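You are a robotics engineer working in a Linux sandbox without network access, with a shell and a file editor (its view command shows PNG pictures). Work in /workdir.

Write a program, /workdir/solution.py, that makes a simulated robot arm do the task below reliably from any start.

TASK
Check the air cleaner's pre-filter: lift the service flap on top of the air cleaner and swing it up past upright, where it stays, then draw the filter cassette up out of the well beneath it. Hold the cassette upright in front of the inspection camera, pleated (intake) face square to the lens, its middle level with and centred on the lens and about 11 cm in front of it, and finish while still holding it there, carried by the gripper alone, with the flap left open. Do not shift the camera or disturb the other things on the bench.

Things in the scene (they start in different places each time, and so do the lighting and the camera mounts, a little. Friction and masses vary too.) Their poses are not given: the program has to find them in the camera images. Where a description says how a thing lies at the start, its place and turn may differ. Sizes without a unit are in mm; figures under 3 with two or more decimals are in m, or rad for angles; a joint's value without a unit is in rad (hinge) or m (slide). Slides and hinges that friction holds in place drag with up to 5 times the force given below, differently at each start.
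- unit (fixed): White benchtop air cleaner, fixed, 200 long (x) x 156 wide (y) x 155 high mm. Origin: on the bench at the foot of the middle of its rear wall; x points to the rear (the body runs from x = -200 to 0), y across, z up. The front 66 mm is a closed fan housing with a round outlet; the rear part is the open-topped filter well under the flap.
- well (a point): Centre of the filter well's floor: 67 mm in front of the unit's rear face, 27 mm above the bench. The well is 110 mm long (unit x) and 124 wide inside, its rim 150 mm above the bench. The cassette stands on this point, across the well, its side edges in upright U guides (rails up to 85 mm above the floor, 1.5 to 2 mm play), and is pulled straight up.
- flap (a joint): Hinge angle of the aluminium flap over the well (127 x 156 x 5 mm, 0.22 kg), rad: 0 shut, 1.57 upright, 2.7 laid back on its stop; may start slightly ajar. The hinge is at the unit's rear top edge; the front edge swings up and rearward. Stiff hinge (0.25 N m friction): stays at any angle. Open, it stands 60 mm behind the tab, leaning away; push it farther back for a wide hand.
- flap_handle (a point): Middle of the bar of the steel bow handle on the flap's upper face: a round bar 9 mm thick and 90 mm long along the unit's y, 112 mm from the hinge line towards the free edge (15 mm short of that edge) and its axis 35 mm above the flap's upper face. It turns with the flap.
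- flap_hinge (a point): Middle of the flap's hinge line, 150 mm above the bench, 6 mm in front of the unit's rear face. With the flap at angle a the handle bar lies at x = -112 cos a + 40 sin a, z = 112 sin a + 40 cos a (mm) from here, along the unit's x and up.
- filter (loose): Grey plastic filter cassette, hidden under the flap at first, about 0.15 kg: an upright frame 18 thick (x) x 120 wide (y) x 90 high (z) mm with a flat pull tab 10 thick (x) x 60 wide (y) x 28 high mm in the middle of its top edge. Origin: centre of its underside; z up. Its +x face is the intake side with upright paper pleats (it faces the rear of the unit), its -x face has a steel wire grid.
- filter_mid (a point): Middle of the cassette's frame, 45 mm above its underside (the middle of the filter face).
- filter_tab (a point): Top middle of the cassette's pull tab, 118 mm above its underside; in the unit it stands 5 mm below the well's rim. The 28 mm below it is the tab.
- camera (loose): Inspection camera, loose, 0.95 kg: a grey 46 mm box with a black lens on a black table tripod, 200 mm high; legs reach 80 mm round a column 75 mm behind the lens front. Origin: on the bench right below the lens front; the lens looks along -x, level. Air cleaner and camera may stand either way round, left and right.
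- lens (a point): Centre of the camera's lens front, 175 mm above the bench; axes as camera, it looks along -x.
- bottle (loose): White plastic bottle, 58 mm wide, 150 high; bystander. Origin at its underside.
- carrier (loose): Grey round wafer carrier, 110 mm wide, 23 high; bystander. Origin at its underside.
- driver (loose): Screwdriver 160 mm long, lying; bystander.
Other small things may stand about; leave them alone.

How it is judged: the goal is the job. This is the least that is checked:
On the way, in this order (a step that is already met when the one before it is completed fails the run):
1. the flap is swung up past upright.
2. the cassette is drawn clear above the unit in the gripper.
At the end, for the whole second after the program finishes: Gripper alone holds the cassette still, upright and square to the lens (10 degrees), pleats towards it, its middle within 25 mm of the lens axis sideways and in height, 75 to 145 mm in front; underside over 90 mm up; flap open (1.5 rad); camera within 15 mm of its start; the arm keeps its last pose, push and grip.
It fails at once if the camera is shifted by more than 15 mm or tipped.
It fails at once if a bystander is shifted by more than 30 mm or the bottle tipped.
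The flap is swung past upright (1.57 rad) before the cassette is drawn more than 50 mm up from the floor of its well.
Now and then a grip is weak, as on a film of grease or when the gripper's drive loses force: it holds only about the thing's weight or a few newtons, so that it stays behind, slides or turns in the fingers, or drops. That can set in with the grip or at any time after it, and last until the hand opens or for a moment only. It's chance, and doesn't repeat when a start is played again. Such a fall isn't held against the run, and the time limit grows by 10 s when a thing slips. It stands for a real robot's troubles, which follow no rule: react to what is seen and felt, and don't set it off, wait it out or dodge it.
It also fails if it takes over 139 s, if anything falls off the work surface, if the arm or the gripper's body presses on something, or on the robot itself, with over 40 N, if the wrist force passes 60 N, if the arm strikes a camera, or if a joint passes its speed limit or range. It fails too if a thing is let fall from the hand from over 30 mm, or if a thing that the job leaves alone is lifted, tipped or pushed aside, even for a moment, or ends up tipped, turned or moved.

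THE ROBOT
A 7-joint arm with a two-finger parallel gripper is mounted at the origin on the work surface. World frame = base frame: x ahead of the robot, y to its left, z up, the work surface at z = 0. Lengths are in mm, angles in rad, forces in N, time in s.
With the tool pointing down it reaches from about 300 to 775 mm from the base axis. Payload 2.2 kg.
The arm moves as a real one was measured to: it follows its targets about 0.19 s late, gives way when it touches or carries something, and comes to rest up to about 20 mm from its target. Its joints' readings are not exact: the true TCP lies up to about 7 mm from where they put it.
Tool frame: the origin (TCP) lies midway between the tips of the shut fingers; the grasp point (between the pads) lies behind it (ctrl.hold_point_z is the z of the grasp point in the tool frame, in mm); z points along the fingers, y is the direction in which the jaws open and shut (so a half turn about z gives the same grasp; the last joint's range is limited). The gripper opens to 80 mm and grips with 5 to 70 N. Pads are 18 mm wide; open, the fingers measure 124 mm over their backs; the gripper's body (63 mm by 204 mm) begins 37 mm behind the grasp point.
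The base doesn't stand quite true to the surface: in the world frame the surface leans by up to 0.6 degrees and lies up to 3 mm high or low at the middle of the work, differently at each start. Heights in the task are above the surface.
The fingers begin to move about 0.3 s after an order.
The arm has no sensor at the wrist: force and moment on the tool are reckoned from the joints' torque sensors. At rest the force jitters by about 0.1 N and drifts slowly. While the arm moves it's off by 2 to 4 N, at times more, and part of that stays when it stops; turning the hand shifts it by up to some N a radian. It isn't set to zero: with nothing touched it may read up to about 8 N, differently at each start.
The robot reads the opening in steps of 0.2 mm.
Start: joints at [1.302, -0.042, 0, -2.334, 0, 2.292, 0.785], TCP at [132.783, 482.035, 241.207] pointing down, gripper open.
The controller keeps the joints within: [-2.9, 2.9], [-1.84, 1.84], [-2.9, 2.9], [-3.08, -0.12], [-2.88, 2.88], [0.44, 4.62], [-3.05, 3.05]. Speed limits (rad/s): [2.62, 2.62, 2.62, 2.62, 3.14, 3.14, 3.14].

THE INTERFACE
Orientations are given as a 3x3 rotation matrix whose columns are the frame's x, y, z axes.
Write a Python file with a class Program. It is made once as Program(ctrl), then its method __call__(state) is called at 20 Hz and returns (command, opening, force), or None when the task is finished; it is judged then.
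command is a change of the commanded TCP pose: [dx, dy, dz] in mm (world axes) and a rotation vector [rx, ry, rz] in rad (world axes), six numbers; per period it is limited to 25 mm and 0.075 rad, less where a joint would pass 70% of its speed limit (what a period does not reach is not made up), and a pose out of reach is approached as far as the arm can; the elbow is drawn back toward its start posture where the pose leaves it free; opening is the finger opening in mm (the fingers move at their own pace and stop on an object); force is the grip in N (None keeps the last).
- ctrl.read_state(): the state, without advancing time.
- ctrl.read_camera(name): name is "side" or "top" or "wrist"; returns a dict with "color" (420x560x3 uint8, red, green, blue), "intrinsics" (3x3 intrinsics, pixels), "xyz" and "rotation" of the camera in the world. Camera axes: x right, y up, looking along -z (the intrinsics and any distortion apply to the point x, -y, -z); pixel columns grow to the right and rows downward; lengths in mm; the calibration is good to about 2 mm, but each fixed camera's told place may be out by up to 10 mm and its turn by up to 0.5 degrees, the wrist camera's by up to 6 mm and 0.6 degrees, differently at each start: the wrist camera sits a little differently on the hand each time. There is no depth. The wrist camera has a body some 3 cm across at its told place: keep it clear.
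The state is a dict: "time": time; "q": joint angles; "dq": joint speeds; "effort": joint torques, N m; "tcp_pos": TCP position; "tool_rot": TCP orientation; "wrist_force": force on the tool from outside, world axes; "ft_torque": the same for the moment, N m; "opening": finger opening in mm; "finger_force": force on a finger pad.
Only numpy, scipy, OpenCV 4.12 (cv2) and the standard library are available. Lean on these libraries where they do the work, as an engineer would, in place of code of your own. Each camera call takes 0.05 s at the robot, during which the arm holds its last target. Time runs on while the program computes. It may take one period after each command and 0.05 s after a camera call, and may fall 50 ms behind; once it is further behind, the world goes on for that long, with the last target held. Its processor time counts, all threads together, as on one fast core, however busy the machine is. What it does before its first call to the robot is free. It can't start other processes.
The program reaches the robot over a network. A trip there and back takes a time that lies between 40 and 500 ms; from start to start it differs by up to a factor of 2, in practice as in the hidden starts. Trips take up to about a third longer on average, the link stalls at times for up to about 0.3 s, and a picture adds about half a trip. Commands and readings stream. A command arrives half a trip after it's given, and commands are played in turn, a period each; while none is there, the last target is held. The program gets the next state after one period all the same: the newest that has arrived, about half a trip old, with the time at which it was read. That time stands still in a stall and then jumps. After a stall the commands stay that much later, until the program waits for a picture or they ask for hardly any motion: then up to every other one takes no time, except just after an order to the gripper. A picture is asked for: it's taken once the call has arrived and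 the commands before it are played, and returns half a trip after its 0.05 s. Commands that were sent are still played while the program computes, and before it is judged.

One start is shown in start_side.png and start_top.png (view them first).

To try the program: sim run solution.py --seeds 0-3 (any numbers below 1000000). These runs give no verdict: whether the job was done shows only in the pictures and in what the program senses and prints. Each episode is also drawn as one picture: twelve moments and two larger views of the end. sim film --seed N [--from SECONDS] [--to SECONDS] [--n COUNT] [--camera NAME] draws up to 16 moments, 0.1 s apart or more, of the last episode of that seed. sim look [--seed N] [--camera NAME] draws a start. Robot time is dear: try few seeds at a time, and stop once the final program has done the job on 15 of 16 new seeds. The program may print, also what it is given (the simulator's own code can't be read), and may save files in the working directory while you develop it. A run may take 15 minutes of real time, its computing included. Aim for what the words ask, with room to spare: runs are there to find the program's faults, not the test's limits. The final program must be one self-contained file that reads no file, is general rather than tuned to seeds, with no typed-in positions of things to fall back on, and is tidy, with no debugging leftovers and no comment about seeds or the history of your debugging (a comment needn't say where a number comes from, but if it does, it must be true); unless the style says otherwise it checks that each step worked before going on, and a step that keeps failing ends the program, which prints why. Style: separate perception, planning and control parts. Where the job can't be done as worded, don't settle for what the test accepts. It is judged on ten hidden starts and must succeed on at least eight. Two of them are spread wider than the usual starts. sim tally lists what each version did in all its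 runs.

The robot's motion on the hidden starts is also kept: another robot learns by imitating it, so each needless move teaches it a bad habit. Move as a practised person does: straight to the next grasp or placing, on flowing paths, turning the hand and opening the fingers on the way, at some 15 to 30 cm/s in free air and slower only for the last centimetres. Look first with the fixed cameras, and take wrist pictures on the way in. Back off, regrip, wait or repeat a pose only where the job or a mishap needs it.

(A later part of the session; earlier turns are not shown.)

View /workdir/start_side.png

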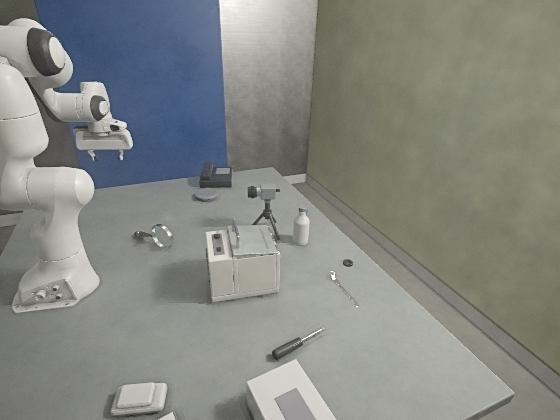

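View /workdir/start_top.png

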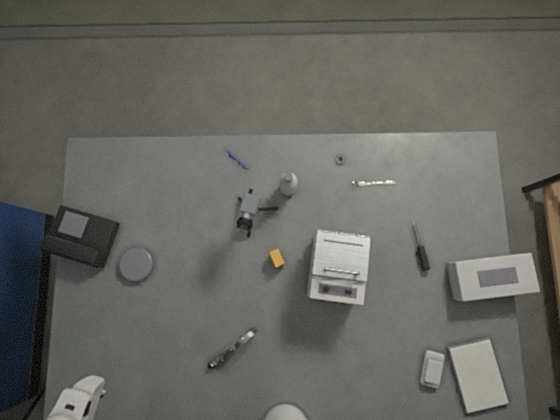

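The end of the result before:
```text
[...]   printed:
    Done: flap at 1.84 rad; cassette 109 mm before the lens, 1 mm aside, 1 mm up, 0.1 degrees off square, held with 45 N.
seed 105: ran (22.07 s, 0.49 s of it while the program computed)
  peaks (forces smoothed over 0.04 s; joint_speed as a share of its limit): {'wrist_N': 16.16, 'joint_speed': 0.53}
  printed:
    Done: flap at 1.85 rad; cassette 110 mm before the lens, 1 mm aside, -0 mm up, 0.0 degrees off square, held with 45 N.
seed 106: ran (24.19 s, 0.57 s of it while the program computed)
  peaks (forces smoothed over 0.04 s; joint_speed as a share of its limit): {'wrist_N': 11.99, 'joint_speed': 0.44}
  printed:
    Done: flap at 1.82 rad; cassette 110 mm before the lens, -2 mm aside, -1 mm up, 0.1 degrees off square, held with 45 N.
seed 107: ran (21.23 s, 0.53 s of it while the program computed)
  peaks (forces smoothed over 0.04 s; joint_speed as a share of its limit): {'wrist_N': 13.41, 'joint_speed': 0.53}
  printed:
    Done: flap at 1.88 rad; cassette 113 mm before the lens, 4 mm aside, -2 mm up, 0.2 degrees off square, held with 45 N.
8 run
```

```bash
cd /workdir && md5sum solution.py && sim run solution.py --seeds 108-115 2>&1 | tail -80
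```

```text
2016397e98d024ba73f3c6fb19077571  solution.py
seed 108: ran (23.6 s, 0.31 s of it while the program computed)
  peaks (forces smoothed over 0.04 s; joint_speed as a share of its limit): {'wrist_N': 15.89, 'joint_speed': 0.55}
  printed:
    Done: flap at 1.88 rad; cassette 112 mm before the lens, 3 mm aside, 1 mm up, 1.1 degrees off square, held with 45 N.
seed 109: ran (23.07 s, 0.57 s of it while the program computed)
  peaks (forces smoothed over 0.04 s; joint_speed as a share of its limit): {'wrist_N': 13.18, 'joint_speed': 0.47}
  printed:
    Done: flap at 1.96 rad; cassette 112 mm before the lens, -3 mm aside, -2 mm up, 0.2 degrees off square, held with 45 N.
seed 110: ran (22.46 s, 0.36 s of it while the program computed)
  peaks (forces smoothed over 0.04 s; joint_speed as a share of its limit): {'wrist_N': 9.33, 'joint_speed': 0.41}
  printed:
    Done: flap at 1.93 rad; cassette 113 mm before the lens, -3 mm aside, -1 mm up, 0.3 degrees off square, held with 45 N.
seed 111: ran (20.95 s, 0.38 s of it while the program computed)
  peaks (forces smoothed over 0.04 s; joint_speed as a share of its limit): {'wrist_N': 13.33, 'joint_speed': 0.5}
  printed:
    Done: flap at 1.91 rad; cassette 109 mm before the lens, 0 mm aside, 1 mm up, 0.2 degrees off square, held with 45 N.
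seed 112: ran (22.67 s, 0.34 s of it while the program computed)
  peaks (forces smoothed over 0.04 s; joint_speed as a share of its limit): {'wrist_N': 12.78, 'joint_speed': 0.59}
  printed:
    Done: flap at 1.88 rad; cassette 109 mm before the lens, 1 mm aside, 1 mm up, 0.1 degrees off square, held with 45 N.
seed 113: ran (21.16 s, 0.35 s of it while the program computed)
  peaks (forces smoothed over 0.04 s; joint_speed as a share of its limit): {'wrist_N': 15.92, 'joint_speed': 0.5}
  printed:
    Done: flap at 1.90 rad; cassette 113 mm before the lens, 3 mm aside, -2 mm up, 0.3 degrees off square, held with 45 N.
seed 114: ran (23.39 s, 0.39 s of it while the program computed)
  peaks (forces smoothed over 0.04 s; joint_speed as a share of its limit): {'wrist_N': 12.31, 'joint_speed': 0.43}
  printed:
    Done: flap at 1.87 rad; cassette 115 mm before the lens, -4 mm aside, -5 mm up, 0.5 degrees off square, held with 45 N.
seed 115: ran (23.1 s, 0.47 s of it while the program computed)
  peaks (forces smoothed over 0.04 s; joint_speed as a share of its limit): {'wrist_N': 13.0, 'joint_speed': 0.36}
  printed:
    Done: flap at 1.87 rad; cassette 110 mm before the lens, -0 mm aside, -0 mm up, 0.5 degrees off square, held with 45 N.
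seed 108 drawn, picture: /workdir/pics/film_77_108.png
seed 109 drawn, picture: /workdir/pics/film_77_109.png
seed 110 drawn, picture: /workdir/pics/film_77_110.png
seed 111 drawn, picture: /workdir/pics/film_77_111.png
seed 112 drawn, picture: /workdir/pics/film_77_112.png
seed 113 drawn, picture: /workdir/pics/film_77_113.png
seed 114 drawn, picture: /workdir/pics/film_77_114.png
seed 115 drawn, picture: /workdir/pics/film_77_115.png
8 run
```

View /workdir/pics/film_77_114.png

```bash
cd /workdir && sim tally | tail -30; ls pics | grep -E '_1[01][0-9]\.png'; python3 -c "
import cv2;print(cv2.imread('pics/film_77_114.png').shape)"; cat solution.py
```

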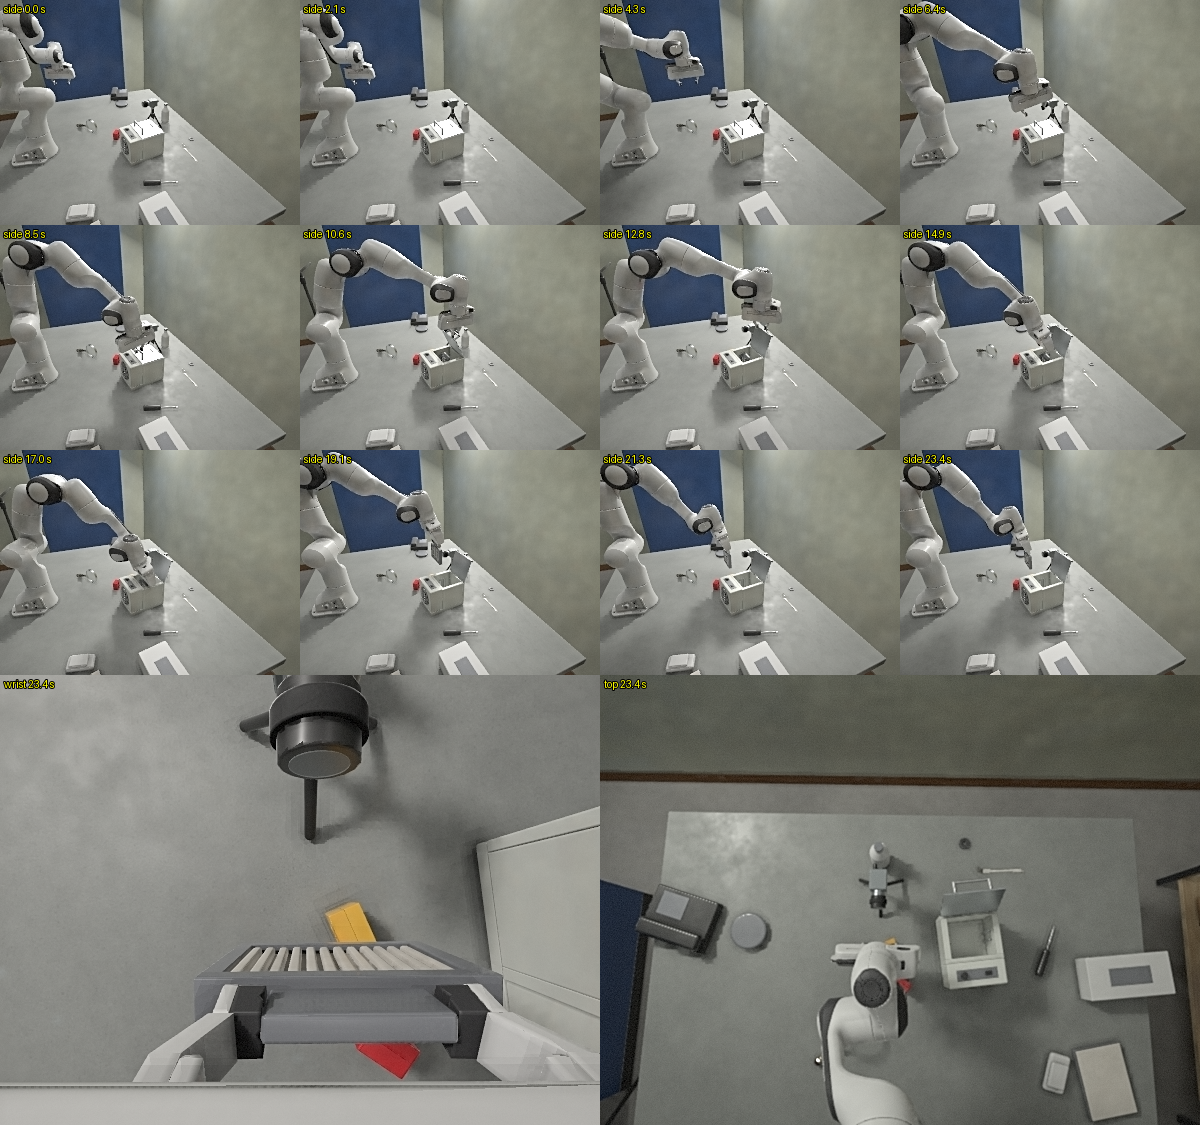

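```text
versions 1-27: 50 runs
version 28, dev/logged_22.py: 1 runs, on seeds 22; peak wrist force 14 N, highest fall 96 mm, largest shift of a thing to be left alone 0 mm
version 29, dev/logged_23.py: 1 runs, on seeds 23; peak wrist force 14 N, highest fall 129 mm, largest shift of a thing to be left alone 74 mm
version 30, dev/logged_24.py: 1 runs, on seeds 24; peak wrist force 10 N, highest fall 37 mm, largest shift of a thing to be left alone 0 mm
version 31, dev/logged_25.py: 1 runs, on seeds 25; peak wrist force 12 N, highest fall 0 mm, largest shift of a thing to be left alone 0 mm
version 32, dev/logged_26.py: 1 runs, on seeds 26; peak wrist force 13 N, highest fall 0 mm, largest shift of a thing to be left alone 0 mm
version 33, dev/logged_21.py: 1 runs, on seeds 21; peak wrist force 15 N, highest fall 45 mm, largest shift of a thing to be left alone 0 mm
version 34, dev/logged_27.py: 1 runs, on seeds 27; peak wrist force 17 N, highest fall 57 mm, largest shift of a thing to be left alone 0 mm
version 35, dev/logged_28.py: 1 runs, on seeds 28; peak wrist force 13 N, highest fall 150 mm, largest shift of a thing to be left alone 0 mm
version 36, dev/logged_29.py: 1 runs, on seeds 29; peak wrist force 13 N, highest fall 0 mm, largest shift of a thing to be left alone 0 mm
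version 37, dev/logged_30.py: 1 runs, on seeds 30; peak wrist force 10 N, highest fall 0 mm, largest shift of a thing to be left alone 0 mm
version 38, dev/logged_31.py: 1 runs, on seeds 31; peak wrist force 18 N, highest fall 0 mm, largest shift of a thing to be left alone 0 mm
version 39, solution.py as it stands: 16 runs, on seeds 100-115; peak wrist force 16 N, highest fall 0 mm, largest shift of a thing to be left alone 0 mm
film_69_100.png
film_69_101.png
film_69_102.png
film_69_103.png
film_69_104.png
film_69_105.png
film_69_106.png
film_69_107.png
film_77_108.png
film_77_109.png
film_77_110.png
film_77_111.png
film_77_112.png
film_77_113.png
film_77_114.png
film_77_115.png
(1125, 1200, 3)
"""Open the air cleaner's flap, draw the filter cassette and show it to the inspection camera.

Perception fits edge models of the things to the pictures, planning turns their poses into
waypoints, control streams those to the arm, and Program runs and checks the steps.
Lengths are in mm, angles in rad.
"""
from collections import namedtuple

import cv2
import numpy as np
from scipy.interpolate import BSpline
from scipy.optimize import least_squares
from scipy.spatial.transform import Rotation

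X, Y, Z = np.eye(3)

HINGE = np.array([-6.0, 0.0, 150.0])      # unit frame
BAR = np.array([-112.0, 0.0, 40.0])       # flap frame, from the hinge
BAR_THICKNESS = 9.0
WELL = np.array([-67.0, 0.0, 27.0])       # unit frame
TAB_TOP = 118.0                           # above the cassette's underside
TAB_WIDTH = 60.0
PINCH_HEIGHT = 104.5                      # where the pads take the tab
FILTER_MID = 45.0
LENS_HEIGHT = 175.0
SHOW_DISTANCE = 110.0


class Failure(Exception):
    """A step cannot be completed."""


def turn(vector):
    return Rotation.from_rotvec(vector).as_matrix()


def rotvec(matrix):
    return Rotation.from_matrix(matrix).as_rotvec()


class Pose(namedtuple("Pose", "pos rot")):
    """A rigid frame."""

    @classmethod
    def level(cls, x, y, z, yaw):
        return cls(np.array([x, y, z], float), turn(yaw * Z))

    @property
    def yaw(self):
        return np.arctan2(self.rot[1, 0], self.rot[0, 0])

    def __matmul__(self, other):
        return Pose(self.out(other.pos), self.rot @ other.rot)

    def out(self, points):
        return np.asarray(points, float) @ self.rot.T + self.pos

    def into(self, points):
        return (np.asarray(points, float) - self.pos) @ self.rot

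    def inverse(self):
        return Pose(self.into(np.zeros(3)), self.rot.T)

    def moved(self, shift):
        return Pose(self.pos + shift, self.rot)

    def towards(self, other, share):
        return Pose(self.pos + share * (other.pos - self.pos),
                    turn(share * rotvec(other.rot @ self.rot.T)) @ self.rot)

    def nudged(self, step):
        """Shifted by step[:3] and turned by step[3:6], both in its own axes."""
        return self @ Pose(np.asarray(step[:3], float), turn(step[3:6]))


def flap_frame(angle):
    return Pose(HINGE, turn(angle * Y))


def seat_in(unit):
    """The pose of the cassette when it stands in its guides."""
    return Pose(unit.out(WELL), unit.rot)


# ------------------------------------------------------------------ perception: tools

class View:
    """A picture with its camera; mount is a correction of the camera's place in its own axes."""

    def __init__(self, shot, mount=(0.0, 0.0, 0.0)):
        self.intrinsics = shot["intrinsics"]
        self.camera = Pose(shot["xyz"] + shot["rotation"] @ mount, shot["rotation"])
        self.eye = self.camera.pos
        brightest = shot["color"].max(axis=2).astype(np.float32)
        self.tone = np.log(cv2.GaussianBlur(brightest, (0, 0), 0.8) + 20)
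        self.clear = np.zeros_like(self.tone)
        self.clear[4:-4, 4:-4] = 1

    def project(self, points):
        p = self.camera.into(points)
        depth = np.maximum(-p[..., 2:], 1.0)
        return self.intrinsics[:2, 2] + np.diag(self.intrinsics)[:2] * p[..., :2] * [1, -1] / depth

    def hide(self, corners):
        """Leave out of all fits what lies behind the convex body with these corners."""
        pixels = np.clip(self.project(corners), -3000, 3000).astype(np.int32)
        cv2.fillConvexPoly(self.clear, cv2.convexHull(pixels), 0)


def sample(image, pixels):
    grid = pixels.astype(np.float32).reshape(-1, pixels.shape[-2], 2)
    values = cv2.remap(image, grid, None, cv2.INTER_LINEAR, borderMode=cv2.BORDER_REPLICATE)
    return values.reshape(pixels.shape[:-1])


def lattice(*axes):
    return np.stack(np.meshgrid(*axes, indexing="ij"), -1).reshape(-1, len(axes)).astype(float)


# An edge model is an n x 3 x 3 array: for each sample its point, the edge's direction and
# a direction to the darker side (zero where either side may be the darker).

def line(start, end, dark=(0, 0, 0), count=10):
    start, end = np.array(start, float), np.array(end, float)
    edges = np.empty((count, 3, 3))
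    edges[:, 0] = start + np.outer((np.arange(count) + 0.5) / count, end - start)
    edges[:, 1] = (end - start) / np.linalg.norm(end - start)
    edges[:, 2] = dark
    return edges


def dark_patch(x0, x1, half, z):
    return np.concatenate([
        line((x0, -half, z), (x0, half, z), X, 14), line((x1, -half, z), (x1, half, z), -X, 14),
        line((x0, -half, z), (x1, -half, z), Y, 10), line((x0, half, z), (x1, half, z), -Y, 10)])


def rod(start, end, radius, eye, dark=True, count=8):
    """The two sides of a cylinder as seen from eye."""
    start, end = np.array(start, float), np.array(end, float)
    side = np.cross(end - start, eye - start)
    side /= np.linalg.norm(side)
    return np.concatenate([line(start + s * radius * side, end + s * radius * side,
                                -s * side * dark, count) for s in (1, -1)])


def box_edges(box, eye, spacing=8.0):
    """Edges of a box (low corner, high corner) that face eye."""
    box = np.array(box, float)
    facing = np.array([eye < box[0], eye > box[1]])
    parts = [np.empty((0, 3, 3))]
    for along, a, b in ((0, 1, 2), (1, 2, 0), (2, 0, 1)):
        for i, j in ((0, 0), (0, 1), (1, 0), (1, 1)):
            if facing[i, a] or facing[j, b]:
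                ends = box.copy()
                ends[:, a], ends[:, b] = box[i, a], box[j, b]
                parts.append(line(*ends, count=max(3, int(np.ptp(box[:, along]) / spacing))))
    return np.concatenate(parts)


def blocked(points, eye, box):
    """Whether the box (low corner, high corner) lies between each point and eye."""
    crossings = (np.array(box, float)[:, None] - points) / (eye - points + 1e-9)
    enter, leave = crossings.min(axis=0).max(axis=1), crossings.max(axis=0).min(axis=1)
    return (enter < leave - 1e-4) & (leave > 1e-4) & (enter < 1)


def place(edges, pose):
    placed = edges @ pose.rot.T
    placed[:, 0] += pose.pos
    return placed


def edge_pixels(view, edges):
    """Each sample's pixel, its image normal (to the dark side) and whether that side is known."""
    pixels = view.project(edges[:, 0])
    along = view.project(edges[:, 0] + edges[:, 1]) - pixels
    normals = along[:, ::-1] * [1, -1] / (np.linalg.norm(along, axis=1, keepdims=True) + 1e-9)
    side = np.sign(((view.project(edges[:, 0] + edges[:, 2]) - pixels) * normals).sum(axis=1))
    return pixels, normals * np.where(side == 0, 1, side)[:, None], side != 0


def contrast(view, edges, shifts=np.zeros((1, 3)), width=2.0, cap=0.3, weights=1.0):
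    """Mean step in brightness across the model's edges, for each shift of the model."""
    _, normals, signed = edge_pixels(view, edges)
    pixels = view.project(edges[:, 0] + shifts[:, None])
    step = sample(view.tone, pixels - width * normals) - sample(view.tone, pixels + width * normals)
    step = np.where(signed, step, np.abs(step))
    return (np.clip(step, -cap, cap) * sample(view.clear, pixels) * weights).mean(axis=1)


def fit_edges(view, model, guess, spread, reaches):
    """Fit model(parameters) to the picture; also gives the share of visible samples that fit."""
    guess, spread = np.array(guess, float), np.array(spread, float)
    best = guess
    for reach in reaches:
        pixels, normals, signed = edge_pixels(view, model(best))
        offsets = np.arange(-reach - 1, reach + 1.1, 0.25)
        profile = sample(view.tone, pixels[:, None] + offsets[:, None] * normals[:, None])
        steps, offsets = profile[:, :-8] - profile[:, 8:], offsets[4:-4]
        steps = np.where(signed[:, None], steps, np.abs(steps))
        peak = (steps * (1 - 0.5 * (offsets / reach) ** 2)).argmax(axis=1)
        visible = sample(view.clear, pixels) > 0.99
        weight = np.clip(steps[np.arange(len(peak)), peak] / 0.06, 0, 1) * visible
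        found = pixels + offsets[peak, None] * normals

        def residuals(values):
            gaps = ((view.project(model(values)[:, 0]) - found) * normals).sum(axis=1)
            robust = reach / 5 * np.arctan(5 * gaps / reach)
            return np.r_[weight * robust, 0.5 * (values - guess) / spread]

        best = least_squares(residuals, best, x_scale=spread, max_nfev=6).x
    gaps = ((view.project(model(best)[:, 0]) - found) * normals).sum(axis=1)
    fitting = (weight > 0.5) & (np.abs(gaps) < 1.2)
    return best, fitting.sum() / max(visible.sum(), 0.3 * len(visible))


def fit_pose(view, edges, pose, spread, reaches):
    """Fit a rigid model; spread is the doubt in the pose (three shifts, three turns)."""
    step, share = fit_edges(view, lambda s: place(edges, pose.nudged(s)), np.zeros(6), spread, reaches)
    return pose.nudged(step), share


# ------------------------------------------------------------------ perception: the things

def pad_edges(opening):
    """Outline of the two black finger pads from the wrist camera, in the tool frame."""
    parts = []
    for s in (-1, 1):
        y = s * opening / 2
        parts += [line((5.7, y + s, 0), (5.7, y + 7 * s, 0), -X, 8),
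                  line((-8.8, y + s, -17.6), (-8.8, y + 6 * s, -17.6), X, 8),
                  line((-8.8, y, -17), (-8.8, y, -13.5), s * Y, 4),
                  line((2.7, y, 0), (5.7, y, 0), s * Y, 3),
                  line((-5, y, 0), (-1, y, 0), s * Y, 4)]
    return np.concatenate(parts)


class WristCamera:
    """The wrist camera, its place on the hand corrected by where it sees the finger pads."""

    def __init__(self, shot, tool, opening):
        view, pads = View(shot), pad_edges(opening)
        shifts = lattice(*[np.arange(-8, 8.1, 0.8)] * 3)
        start = tool.moved(shifts[contrast(view, place(pads, tool), shifts).argmax()])
        seen, share = fit_pose(view, pads, start, [3, 3, 3, 1e-4, 1e-4, 0.01], (4, 3, 2))
        if share < 0.6:
            raise Failure("the finger pads are not seen in the wrist camera")
        self.mount = (tool.pos - seen.pos) @ view.camera.rot
        self.tool_from_camera = View(shot, self.mount).camera.inverse() @ tool

    def view(self, shot, opening):
        """The corrected view with the hand masked out, and the tool's pose when it was taken."""
        view = View(shot, self.mount)
        tool = view.camera @ self.tool_from_camera
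        for s in (-1, 1):
            tip = lattice((-10, 8), s * (opening / 2 + np.array([-1, 14])), (1, -19))
            root = lattice((-11, 12), s * (opening / 2 + np.array([5, 28])), (-48,))
            view.hide(tool.out(np.vstack([tip, root])))
        view.hide(tool.out(lattice((-30, 20), (-100, 100), (-46, -60))))
        return view, tool


PANEL = dark_patch(-183.5, -153.5, 55, 155.3)
HOUSING = np.concatenate([line((-200, -70, 154), (-200, 70, 154))] + [
    line((-195, y, 154), (-138, y, 154), count=6) for y in (-78, 78)])
STRIPE = dark_patch(-27, -20.5, 58.6, 5)


def flap_edges(angle, eye):
    """The flap in its own frame, as seen from eye (in the unit frame)."""
    eye = flap_frame(angle).into(eye)
    face = 5.0 if eye[2] > 2.5 else 0.0
    parts = [line((-125, y, face), (-10, y, face), count=30) for y in (-78, 78)]
    parts.append(line((-127, -74, face), (-127, 74, face), count=14))
    if face:
        parts += [STRIPE, rod(BAR - 40 * Y, BAR + 40 * Y, BAR_THICKNESS / 2, eye, False, 10)]
    return np.concatenate(parts)


def match_panel(view, centre, span, yaws):
    """Pose of the unit by matching its control panel in the plane of its top, and the score."""
    cell = 3.0
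    xs, ys = np.arange(-212, -130, cell), np.arange(-78, 79, cell)
    template = np.zeros((len(xs), len(ys)), np.float32)
    for x0, x1, y0, y1, shade in ((-220, -200, -90, 90, 0.5), (-200, -134, -90, 90, 1.0),
                                  (-134, 0, -90, 90, 0.8), (-183.5, -153.5, -55, 55, 0.45),
                                  (-177, -159, 23, 42, 0.1), (-174, -162, -42, -24, 0.1)):
        cover = np.outer(np.clip(np.minimum(xs - x0, x1 - xs) / cell + 0.5, 0, 1),
                         np.clip(np.minimum(ys - y0, y1 - ys) / cell + 0.5, 0, 1))
        template += cover * (shade - template)
    gx, gy = np.arange(xs[0] - span, xs[-1] + span, cell), np.arange(ys[0] - span, ys[-1] + span, cell)
    plane = lattice(gx, gy, (155,)).reshape(len(gx), len(gy), 3)
    tone = np.where(view.clear > 0, view.tone, np.median(view.tone))
    best = (None, -1.0)
    for yaw in yaws:
        frame = Pose.level(*centre, yaw)
        scores = cv2.matchTemplate(sample(tone, view.project(frame.out(plane))), template,
                                   cv2.TM_CCOEFF_NORMED)
        _, score, _, (j, i) = cv2.minMaxLoc(scores)
        if score > best[1]:
            best = (Pose(frame.out((gx[i] - xs[0], gy[j] - ys[0], 0)), frame.rot), score)
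    return best


def bench_point(view):
    """Where the middle of the picture meets the bench."""
    axis = view.camera.rot[:, 2]
    return view.eye - axis * view.eye[2] / axis[2]
< truncated lines 340-650 >
...ion=600.0):
    """Poses, one a period, along a spline from start that rounds the route's corners."""
    rows = [np.r_[start.pos, 0, 0, 0, route[0].speed]]
    rows += [np.r_[w.pose.pos, rotvec(w.pose.rot @ start.rot.T), w.speed] for w in route]
    degree = min(2, len(rows) - 1)
    knots = np.r_[[0] * degree, np.linspace(0, 1, len(rows) - degree + 1), [1] * degree]
    curve = BSpline(knots, np.array(rows), degree)
    u = np.linspace(0, 1, 300)
    points = curve(u)
    steps = np.diff(points, axis=0)
    length = np.maximum(np.linalg.norm(steps[:, :3], axis=1),
                        np.linalg.norm(steps[:, 3:6], axis=1) * points[1:, 6] / spin) + 1e-6
    speed = points[:, 6].copy()
    speed[[0, -1]] = 0
    for i in range(len(length)):
        speed[i + 1] = min(speed[i + 1], np.sqrt(speed[i] ** 2 + 2 * acceleration * length[i]))
    for i in reversed(range(len(length))):
        speed[i] = min(speed[i], np.sqrt(speed[i + 1] ** 2 + 2 * acceleration * length[i]))
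    times = np.r_[0, np.cumsum(2 * length / (speed[1:] + speed[:-1]))]
    ticks = np.linspace(0, times[-1], int(times[-1] / period) + 2)
    return [Pose(p[:3], turn(p[3:6]) @ start.rot) for p in curve(np.interp(ticks, times, u))]


# ------------------------------------------------------------------ control

class Arm:
    """Streams poses to the robot. Its motions are generators that yield one command a period.

    The arm comes to rest a little off its target, so targets are sent with a trim that is
    measured at rest and blended in during the next motion.
    """

    def __init__(self, state):
        self.state = state
        self.goal = self.sent = self.pose
        self.trim = self.wanted_trim = np.zeros(6)
        self.opening, self.force = 80.0, 20.0
        self.rest_force = np.array(state["wrist_force"])
        self.lag = 1.0          # s from a command to the reading that shows its effect
        self.moved_at = -np.inf

    @property
    def pose(self):
        return Pose(np.array(self.state["tcp_pos"]), np.array(self.state["tool_rot"]))

    @property
    def gap(self):
        return self.state["opening"]

    def holds(self, width):
        return abs(self.gap - width) < 3.5

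    def holds_firmly(self, width):
        return self.holds(width) and self.state["finger_force"] > 0.8 * self.force

    def unstrained(self):
        return np.linalg.norm(self.state["wrist_force"] - self.rest_force) < 35

    def command(self, goal):
        sent = Pose(goal.pos + self.trim[:3], turn(self.trim[3:]) @ goal.rot)
        change = np.r_[sent.pos - self.sent.pos, rotvec(sent.rot @ self.sent.rot.T)]
        self.goal, self.sent = goal, sent
        return change, self.opening, self.force

    def follow(self, route, keep=None, widen=None):
        """Follow the route, or brake and return False once keep() fails.

        widen is an opening to order when two fifths of the time have passed.
        """
        poses = trajectory(self.goal, route)
        old_trim, last = self.trim, len(poses) - 1
        index, pace, good = 0.0, 1.0, True
        while index < last and pace > 0:
            index = min(index + pace, last)
            self.trim = old_trim + min(1, 1.6 * index / last) * (self.wanted_trim - old_trim)
            if widen and good and index > 0.4 * last:
                self.opening = widen
            self.moved_at = self.state["time"]
            yield self.command(poses[int(index)].towards(poses[int(np.ceil(index))], index % 1))
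            good = good and (keep is None or keep())
            pace -= 0 if good else 0.25
        return good

    def wait(self, periods, keep):
        """Stand still; False if keep() fails meanwhile."""
        good = True
        for _ in range(periods):
            yield self.command(self.goal)
            good = good and keep()
        return good

    def settle(self):
        """Wait until the readings show the last motion finished."""
        for _ in range(50):
            before, then = self.pose.pos, self.state["time"]
            yield self.command(self.goal)
            now = self.state["time"]
            still = now > then and np.linalg.norm(self.pose.pos - before) < 10 * (now - then)
            if still and now > self.moved_at + self.lag:
                break

    def retrim(self):
        yield from self.settle()
        pose = self.pose
        self.wanted_trim = np.r_[self.sent.pos - pose.pos, rotvec(self.sent.rot @ pose.rot.T)]

    def close(self, width, force):
        """Shut the fingers; True once they rest firmly on a thing this wide."""
        self.opening, self.force = 0.0, force
        touching = 0
        for _ in range(70):
            yield self.command(self.goal)
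            touching += self.holds(width)
            if self.holds_firmly(width):
                return True
            if self.gap < width - 3.5 or touching > 14 or not self.unstrained():
                break
        return False

    def release(self, opening):
        """Open the fingers and wait until they are seen open."""
        self.opening = opening
        for _ in range(60):
            yield self.command(self.goal)
            if self.gap > opening - 3:
                return
        raise Failure("the fingers do not open")


# ------------------------------------------------------------------ the job

TRIES = 4
FLAP_OPEN = 1.62
BAR_FORCE, TAB_FORCE = 30.0, 45.0
TAB_OPENING = 76.0
GUIDED_LIFT = 80.0      # up to here the guides keep the cassette in its place


class Program:
    def __init__(self, ctrl):
        self.ctrl = ctrl
        self.plan = Planner(ctrl.hold_point_z)
        self.arm = self.wrist = None
        self.unit = self.flap_angle = self.cassette = self.tripod = None
        self.last_hold = None       # the tool's pose when the tab was last felt between the pads
        self.steps = self.run()

    def __call__(self, state):
        if self.arm is None:
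            self.arm = Arm(state)
        self.arm.state = state
        if self.arm.opening == 0 and self.arm.holds(TAB_WIDTH):
            self.last_hold = self.arm.pose
        try:
            return next(self.steps, None)
        except Failure as failure:
            print("Stopped:", failure)
            return None

    def picture(self, name):
        shot = self.ctrl.read_camera(name)
        self.arm.state = self.ctrl.read_state()
        return shot

    def look(self):
        """A wrist view and the tool's pose for it."""
        shot = self.picture("wrist")
        return self.wrist.view(shot, self.arm.gap)

    def run(self):
        self.survey()
        unit_from_top = self.unit
        yield from self.open_flap()
        # The top camera misplaces the tripod much as it misplaced the unit.
        self.tripod = self.tripod.moved((self.unit.pos - unit_from_top.pos) * (1, 1, 0))
        for attempt in range(TRIES):
            if attempt:
                print("The cassette is not in the fingers: going back for it.")
                yield from self.find_cassette_again()
            if (yield from self.draw_cassette()) and (yield from self.show_cassette()):
                self.report()
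                return
        raise Failure("the cassette keeps slipping from the fingers")

    def report(self):
        x, y, z = self.tripod.into(self.cassette.out(FILTER_MID * Z)) - LENS_HEIGHT * Z
        skew = np.degrees(np.linalg.norm(rotvec(self.tripod.rot.T @ self.cassette.rot)))
        print(f"Done: flap at {self.flap_angle:.2f} rad; cassette {-x:.0f} mm before the lens, {y:.0f} mm aside, "
              f"{z:.0f} mm up, {skew:.1f} degrees off square, held with {self.arm.state['finger_force']:.0f} N.")

    def survey(self):
        """Find the unit and the inspection camera from above, and calibrate the wrist camera."""
        arm = self.arm
        top = View(self.picture("top"))
        before = arm.state["time"]
        shot = self.picture("wrist")
        arm.lag = (arm.state["time"] - before) / 1.5 + 0.25     # a picture takes one and a half trips
        self.wrist = WristCamera(shot, arm.pose, arm.gap)
        self.unit = find_unit(top)
        self.tripod = find_tripod(top, self.unit)

    def open_flap(self):
        """Ends above the well, with the flap seen open and the cassette located."""
        arm, plan = self.arm, self.plan
        route, angles = plan.travel(arm.goal, plan.above_bar(self.unit)), np.arange(0, 0.45, 0.01)
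        for _ in range(TRIES):
            yield from arm.follow(route)
            found = measure_unit(self.look()[0], self.unit, angles)
            if found:
                self.unit, angle = found
                if angle > FLAP_OPEN:
                    arm.opening = TAB_OPENING
                    yield from arm.follow(plan.travel(arm.goal, plan.above_tab(seat_in(self.unit))))
                    self.inspect_well()
                    return
                if (yield from self.swing_flap(angle)):
                    self.inspect_well()
                    if self.flap_angle > FLAP_OPEN:
                        return
            print("The flap is not known to be open: looking at it from above.")
            route, angles = plan.withdraw(arm.goal, plan.above_flap(self.unit)), np.arange(0, 2.2, 0.01)
        raise Failure("the flap could not be opened")

    def swing_flap(self, angle):
        """Swing the flap up by its bar and go on to above the well; False if the bar got away."""
        arm, plan = self.arm, self.plan

        def pulling():
            return arm.holds(BAR_THICKNESS) and arm.unstrained()

        def not_empty():    # the readings of the swing's end come in while the hand lets go and leaves
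            return arm.gap > BAR_THICKNESS - 3.5

        yield from arm.retrim()
        arm.opening = np.interp(angle, (0.5, 1.0), (44.0, 26.0))    # less room beside a raised flap
        yield from arm.follow(plan.approach(plan.bar_grasp(self.unit, angle)))
        gripped = yield from arm.close(BAR_THICKNESS, BAR_FORCE)
        swung = gripped and (yield from arm.follow(plan.swing(self.unit, angle), pulling))
        arm.opening = 22.0
        if not ((yield from arm.wait(9, not_empty)) and swung):
            return False
        route = plan.over_flap(arm.goal, plan.above_tab(seat_in(self.unit)))
        return (yield from arm.follow(route, not_empty, widen=TAB_OPENING))

    def inspect_well(self):
        self.unit, self.flap_angle, self.cassette = measure_well(self.look()[0], self.unit)

    def draw_cassette(self):
        """Grip the tab and carry the cassette to a little above its place at the lens."""
        arm, plan = self.arm, self.plan
        grasp = self.cassette @ plan.tab_grip
        route = plan.carry(grasp, self.unit, backed(plan.showing(self.tripod) @ plan.tab_grip, 50))

        def lift():
            return arm.goal.pos[2] - grasp.pos[2]

        def carrying():     # a weak grip can be renewed only early in the lift
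            held = arm.holds_firmly(TAB_WIDTH) if lift() < GUIDED_LIFT - 20 else arm.holds(TAB_WIDTH)
            return held and arm.unstrained()

        yield from arm.retrim()
        yield from arm.follow(plan.approach(grasp))
        self.last_hold = grasp
        for _ in range(TRIES):
            gripped = yield from arm.close(TAB_WIDTH, TAB_FORCE)
            if gripped and (yield from arm.follow(route, carrying)):
                return True
            if not arm.holds(TAB_WIDTH):
                return False
            if lift() > GUIDED_LIFT:
                raise Failure("the cassette caught on something on the way")
            print("The grip on the tab is not sound: taking it again.")
            if lift() > 20:     # low enough to let go, and above the tab should it have slipped out
                yield from arm.follow([Waypoint(grasp.moved(20 * Z), STEADY)])
            yield from arm.release(TAB_OPENING)
            yield from arm.follow([Waypoint(backed(grasp, 40), STEADY), Waypoint(grasp, SLOW)])
        raise Failure("no sound grip on the tab")

    def show_cassette(self):
        """Measure the lens and the hold, and centre the cassette; False if it has fallen."""
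        arm, plan = self.arm, self.plan
        for _ in range(TRIES):
            view, tool = self.look()
            yield from arm.retrim()
            if not arm.holds(TAB_WIDTH):
                return False
            tripod = measure_lens(view, self.tripod)
            held = measure_hold(view, tool @ plan.tab_grip.inverse())
            if not (tripod and held):
                print("The wrist view is unclear: going by the earlier measurements.")
            self.tripod = tripod or self.tripod
            grip = held.inverse() @ tool if held else plan.tab_grip
            goal = plan.showing(self.tripod) @ grip
            there = np.linalg.norm(arm.pose.pos - goal.pos) < 8
            if not there:
                yield from arm.follow([Waypoint(goal, STEADY)])
                yield from arm.settle()
            if not arm.holds(TAB_WIDTH):
                return False
            self.cassette = arm.pose @ grip.inverse()
            if there or (arm.holds_firmly(TAB_WIDTH) and np.linalg.norm(arm.pose.pos - goal.pos) < 10):
                return True
        raise Failure("the cassette does not come to rest in front of the lens")

    def find_cassette_again(self):
        """Ends above the tab with open fingers and the cassette located."""
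        arm, plan, seat = self.arm, self.plan, seat_in(self.unit)
        lost = self.last_hold @ plan.tab_grip.inverse()
        *aside, height = seat.into(lost.pos)
        yield from arm.release(TAB_OPENING)
        if np.hypot(*aside) < 20:
            if height > GUIDED_LIFT:
                yield from arm.follow(plan.travel(arm.goal, plan.above_fall(seat.moved(-WELL[2] * Z))))
                if confirm_cassette(self.look()[0], seat) is None:
                    raise Failure("the cassette fell and did not drop back into its guides")
            route = plan.travel if height > GUIDED_LIFT else plan.withdraw
            yield from arm.follow(route(arm.goal, plan.above_tab(seat)))
            self.inspect_well()
            return
        spot = (self.last_hold.pos + arm.goal.pos) / 2
        below = Pose.level(spot[0], spot[1], 0, lost.yaw)
        yield from arm.follow(plan.travel(arm.goal, plan.above_fall(below)))
        cassette = find_standing(self.look()[0], below, self.unit)
        if cassette is None:
            raise Failure("the cassette fell and is not seen standing on the bench")
        if not plan.hand_fits(cassette @ plan.tab_grip, self.unit, self.flap_angle, self.tripod):
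            raise Failure("the cassette fell where the hand cannot get at its tab")
        yield from arm.follow(plan.travel(arm.goal, plan.above_tab(cassette)))
        self.cassette = confirm_cassette(self.look()[0], cassette)
        if self.cassette is None:
            raise Failure("the fallen cassette is not made out from close by")
```

```bash
cd /workdir && python3 -c "
import cv2,glob,numpy as np
fs=sorted(glob.glob('pics/film_69_10*.png'))+sorted(glob.glob('pics/film_77_1*.png'))
for k in (0,1):
    t=[]
    for f in fs[8*k:8*k+8]:
        im=cv2.resize(cv2.imread(f)[675:],(880,330),interpolation=cv2.INTER_AREA)
        cv2.putText(im,f[-7:-4],(380,25),0,0.8,(0,0,255),2);t.append(im)
    cv2.imwrite(f'data/ends{k}.png',np.vstack([np.hstack(t[i:i+2]) for i in range(0,8,2)]))
"; sim tally --help 2>&1 | head; grep -nE 'seed|DBG|open\(' solution.py
```

View /workdir/data/ends0.png

View /workdir/data/ends1.png

```text
usage: sim tally [-h] [program]

positional arguments:
  program

options:
  -h, --help  show this help message and exit
```

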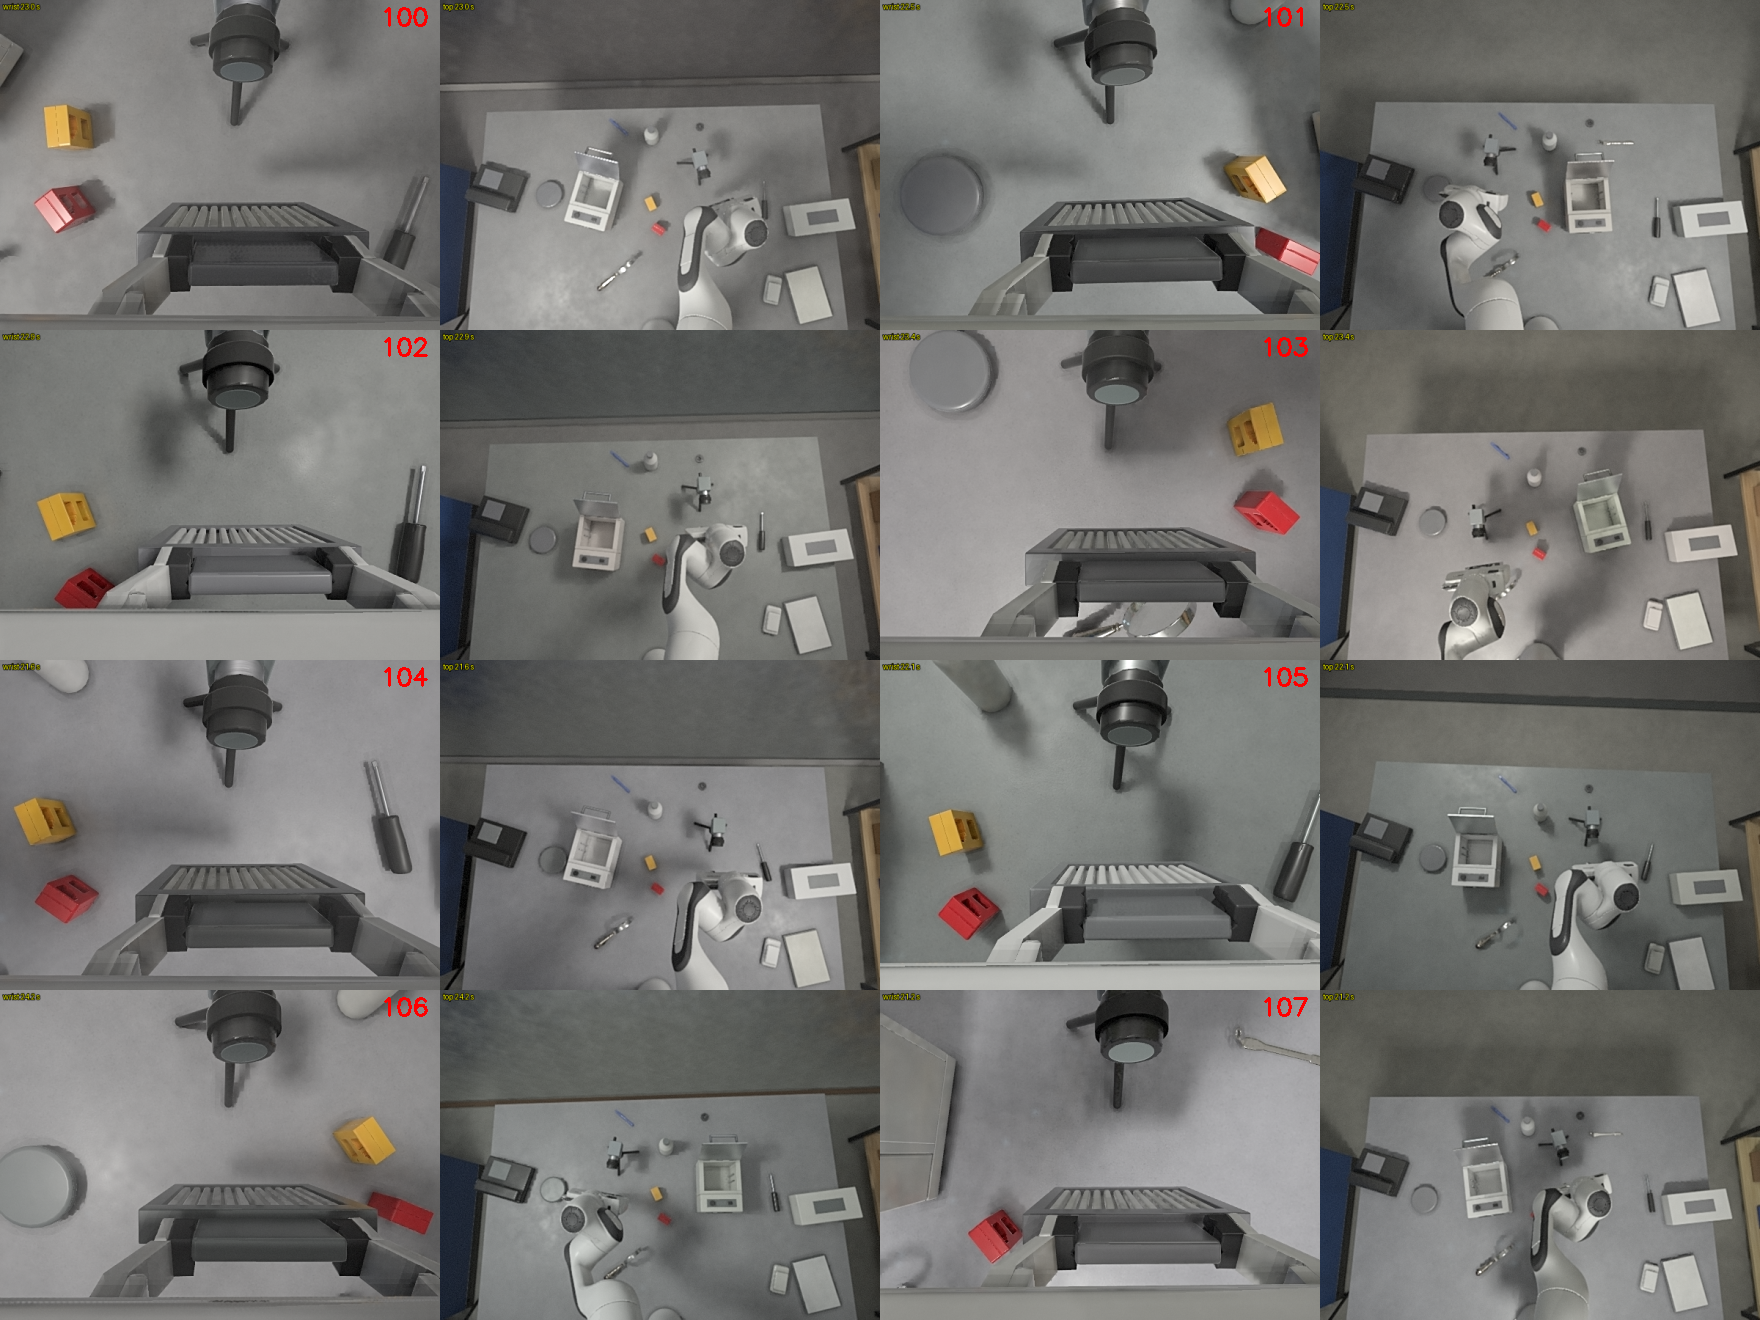

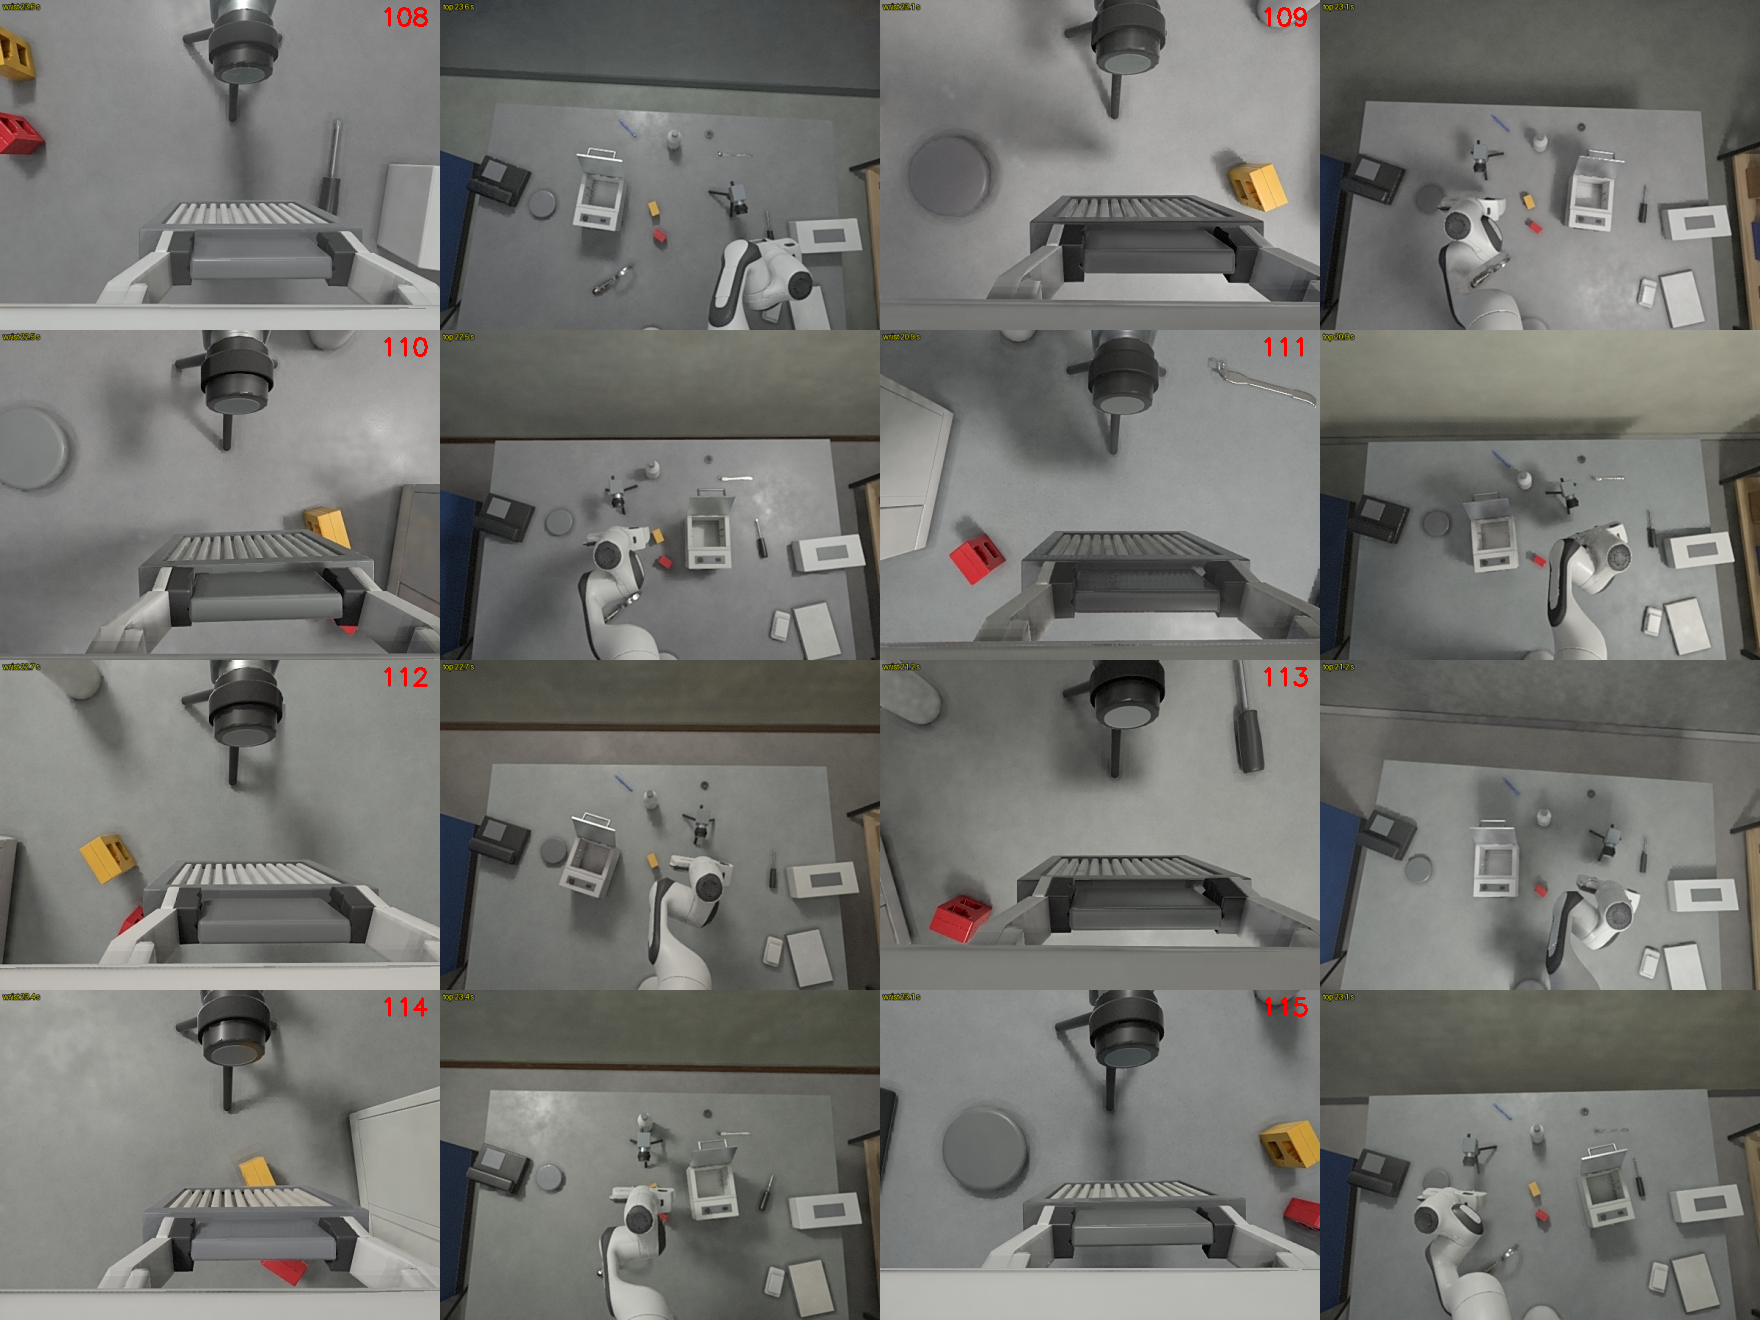

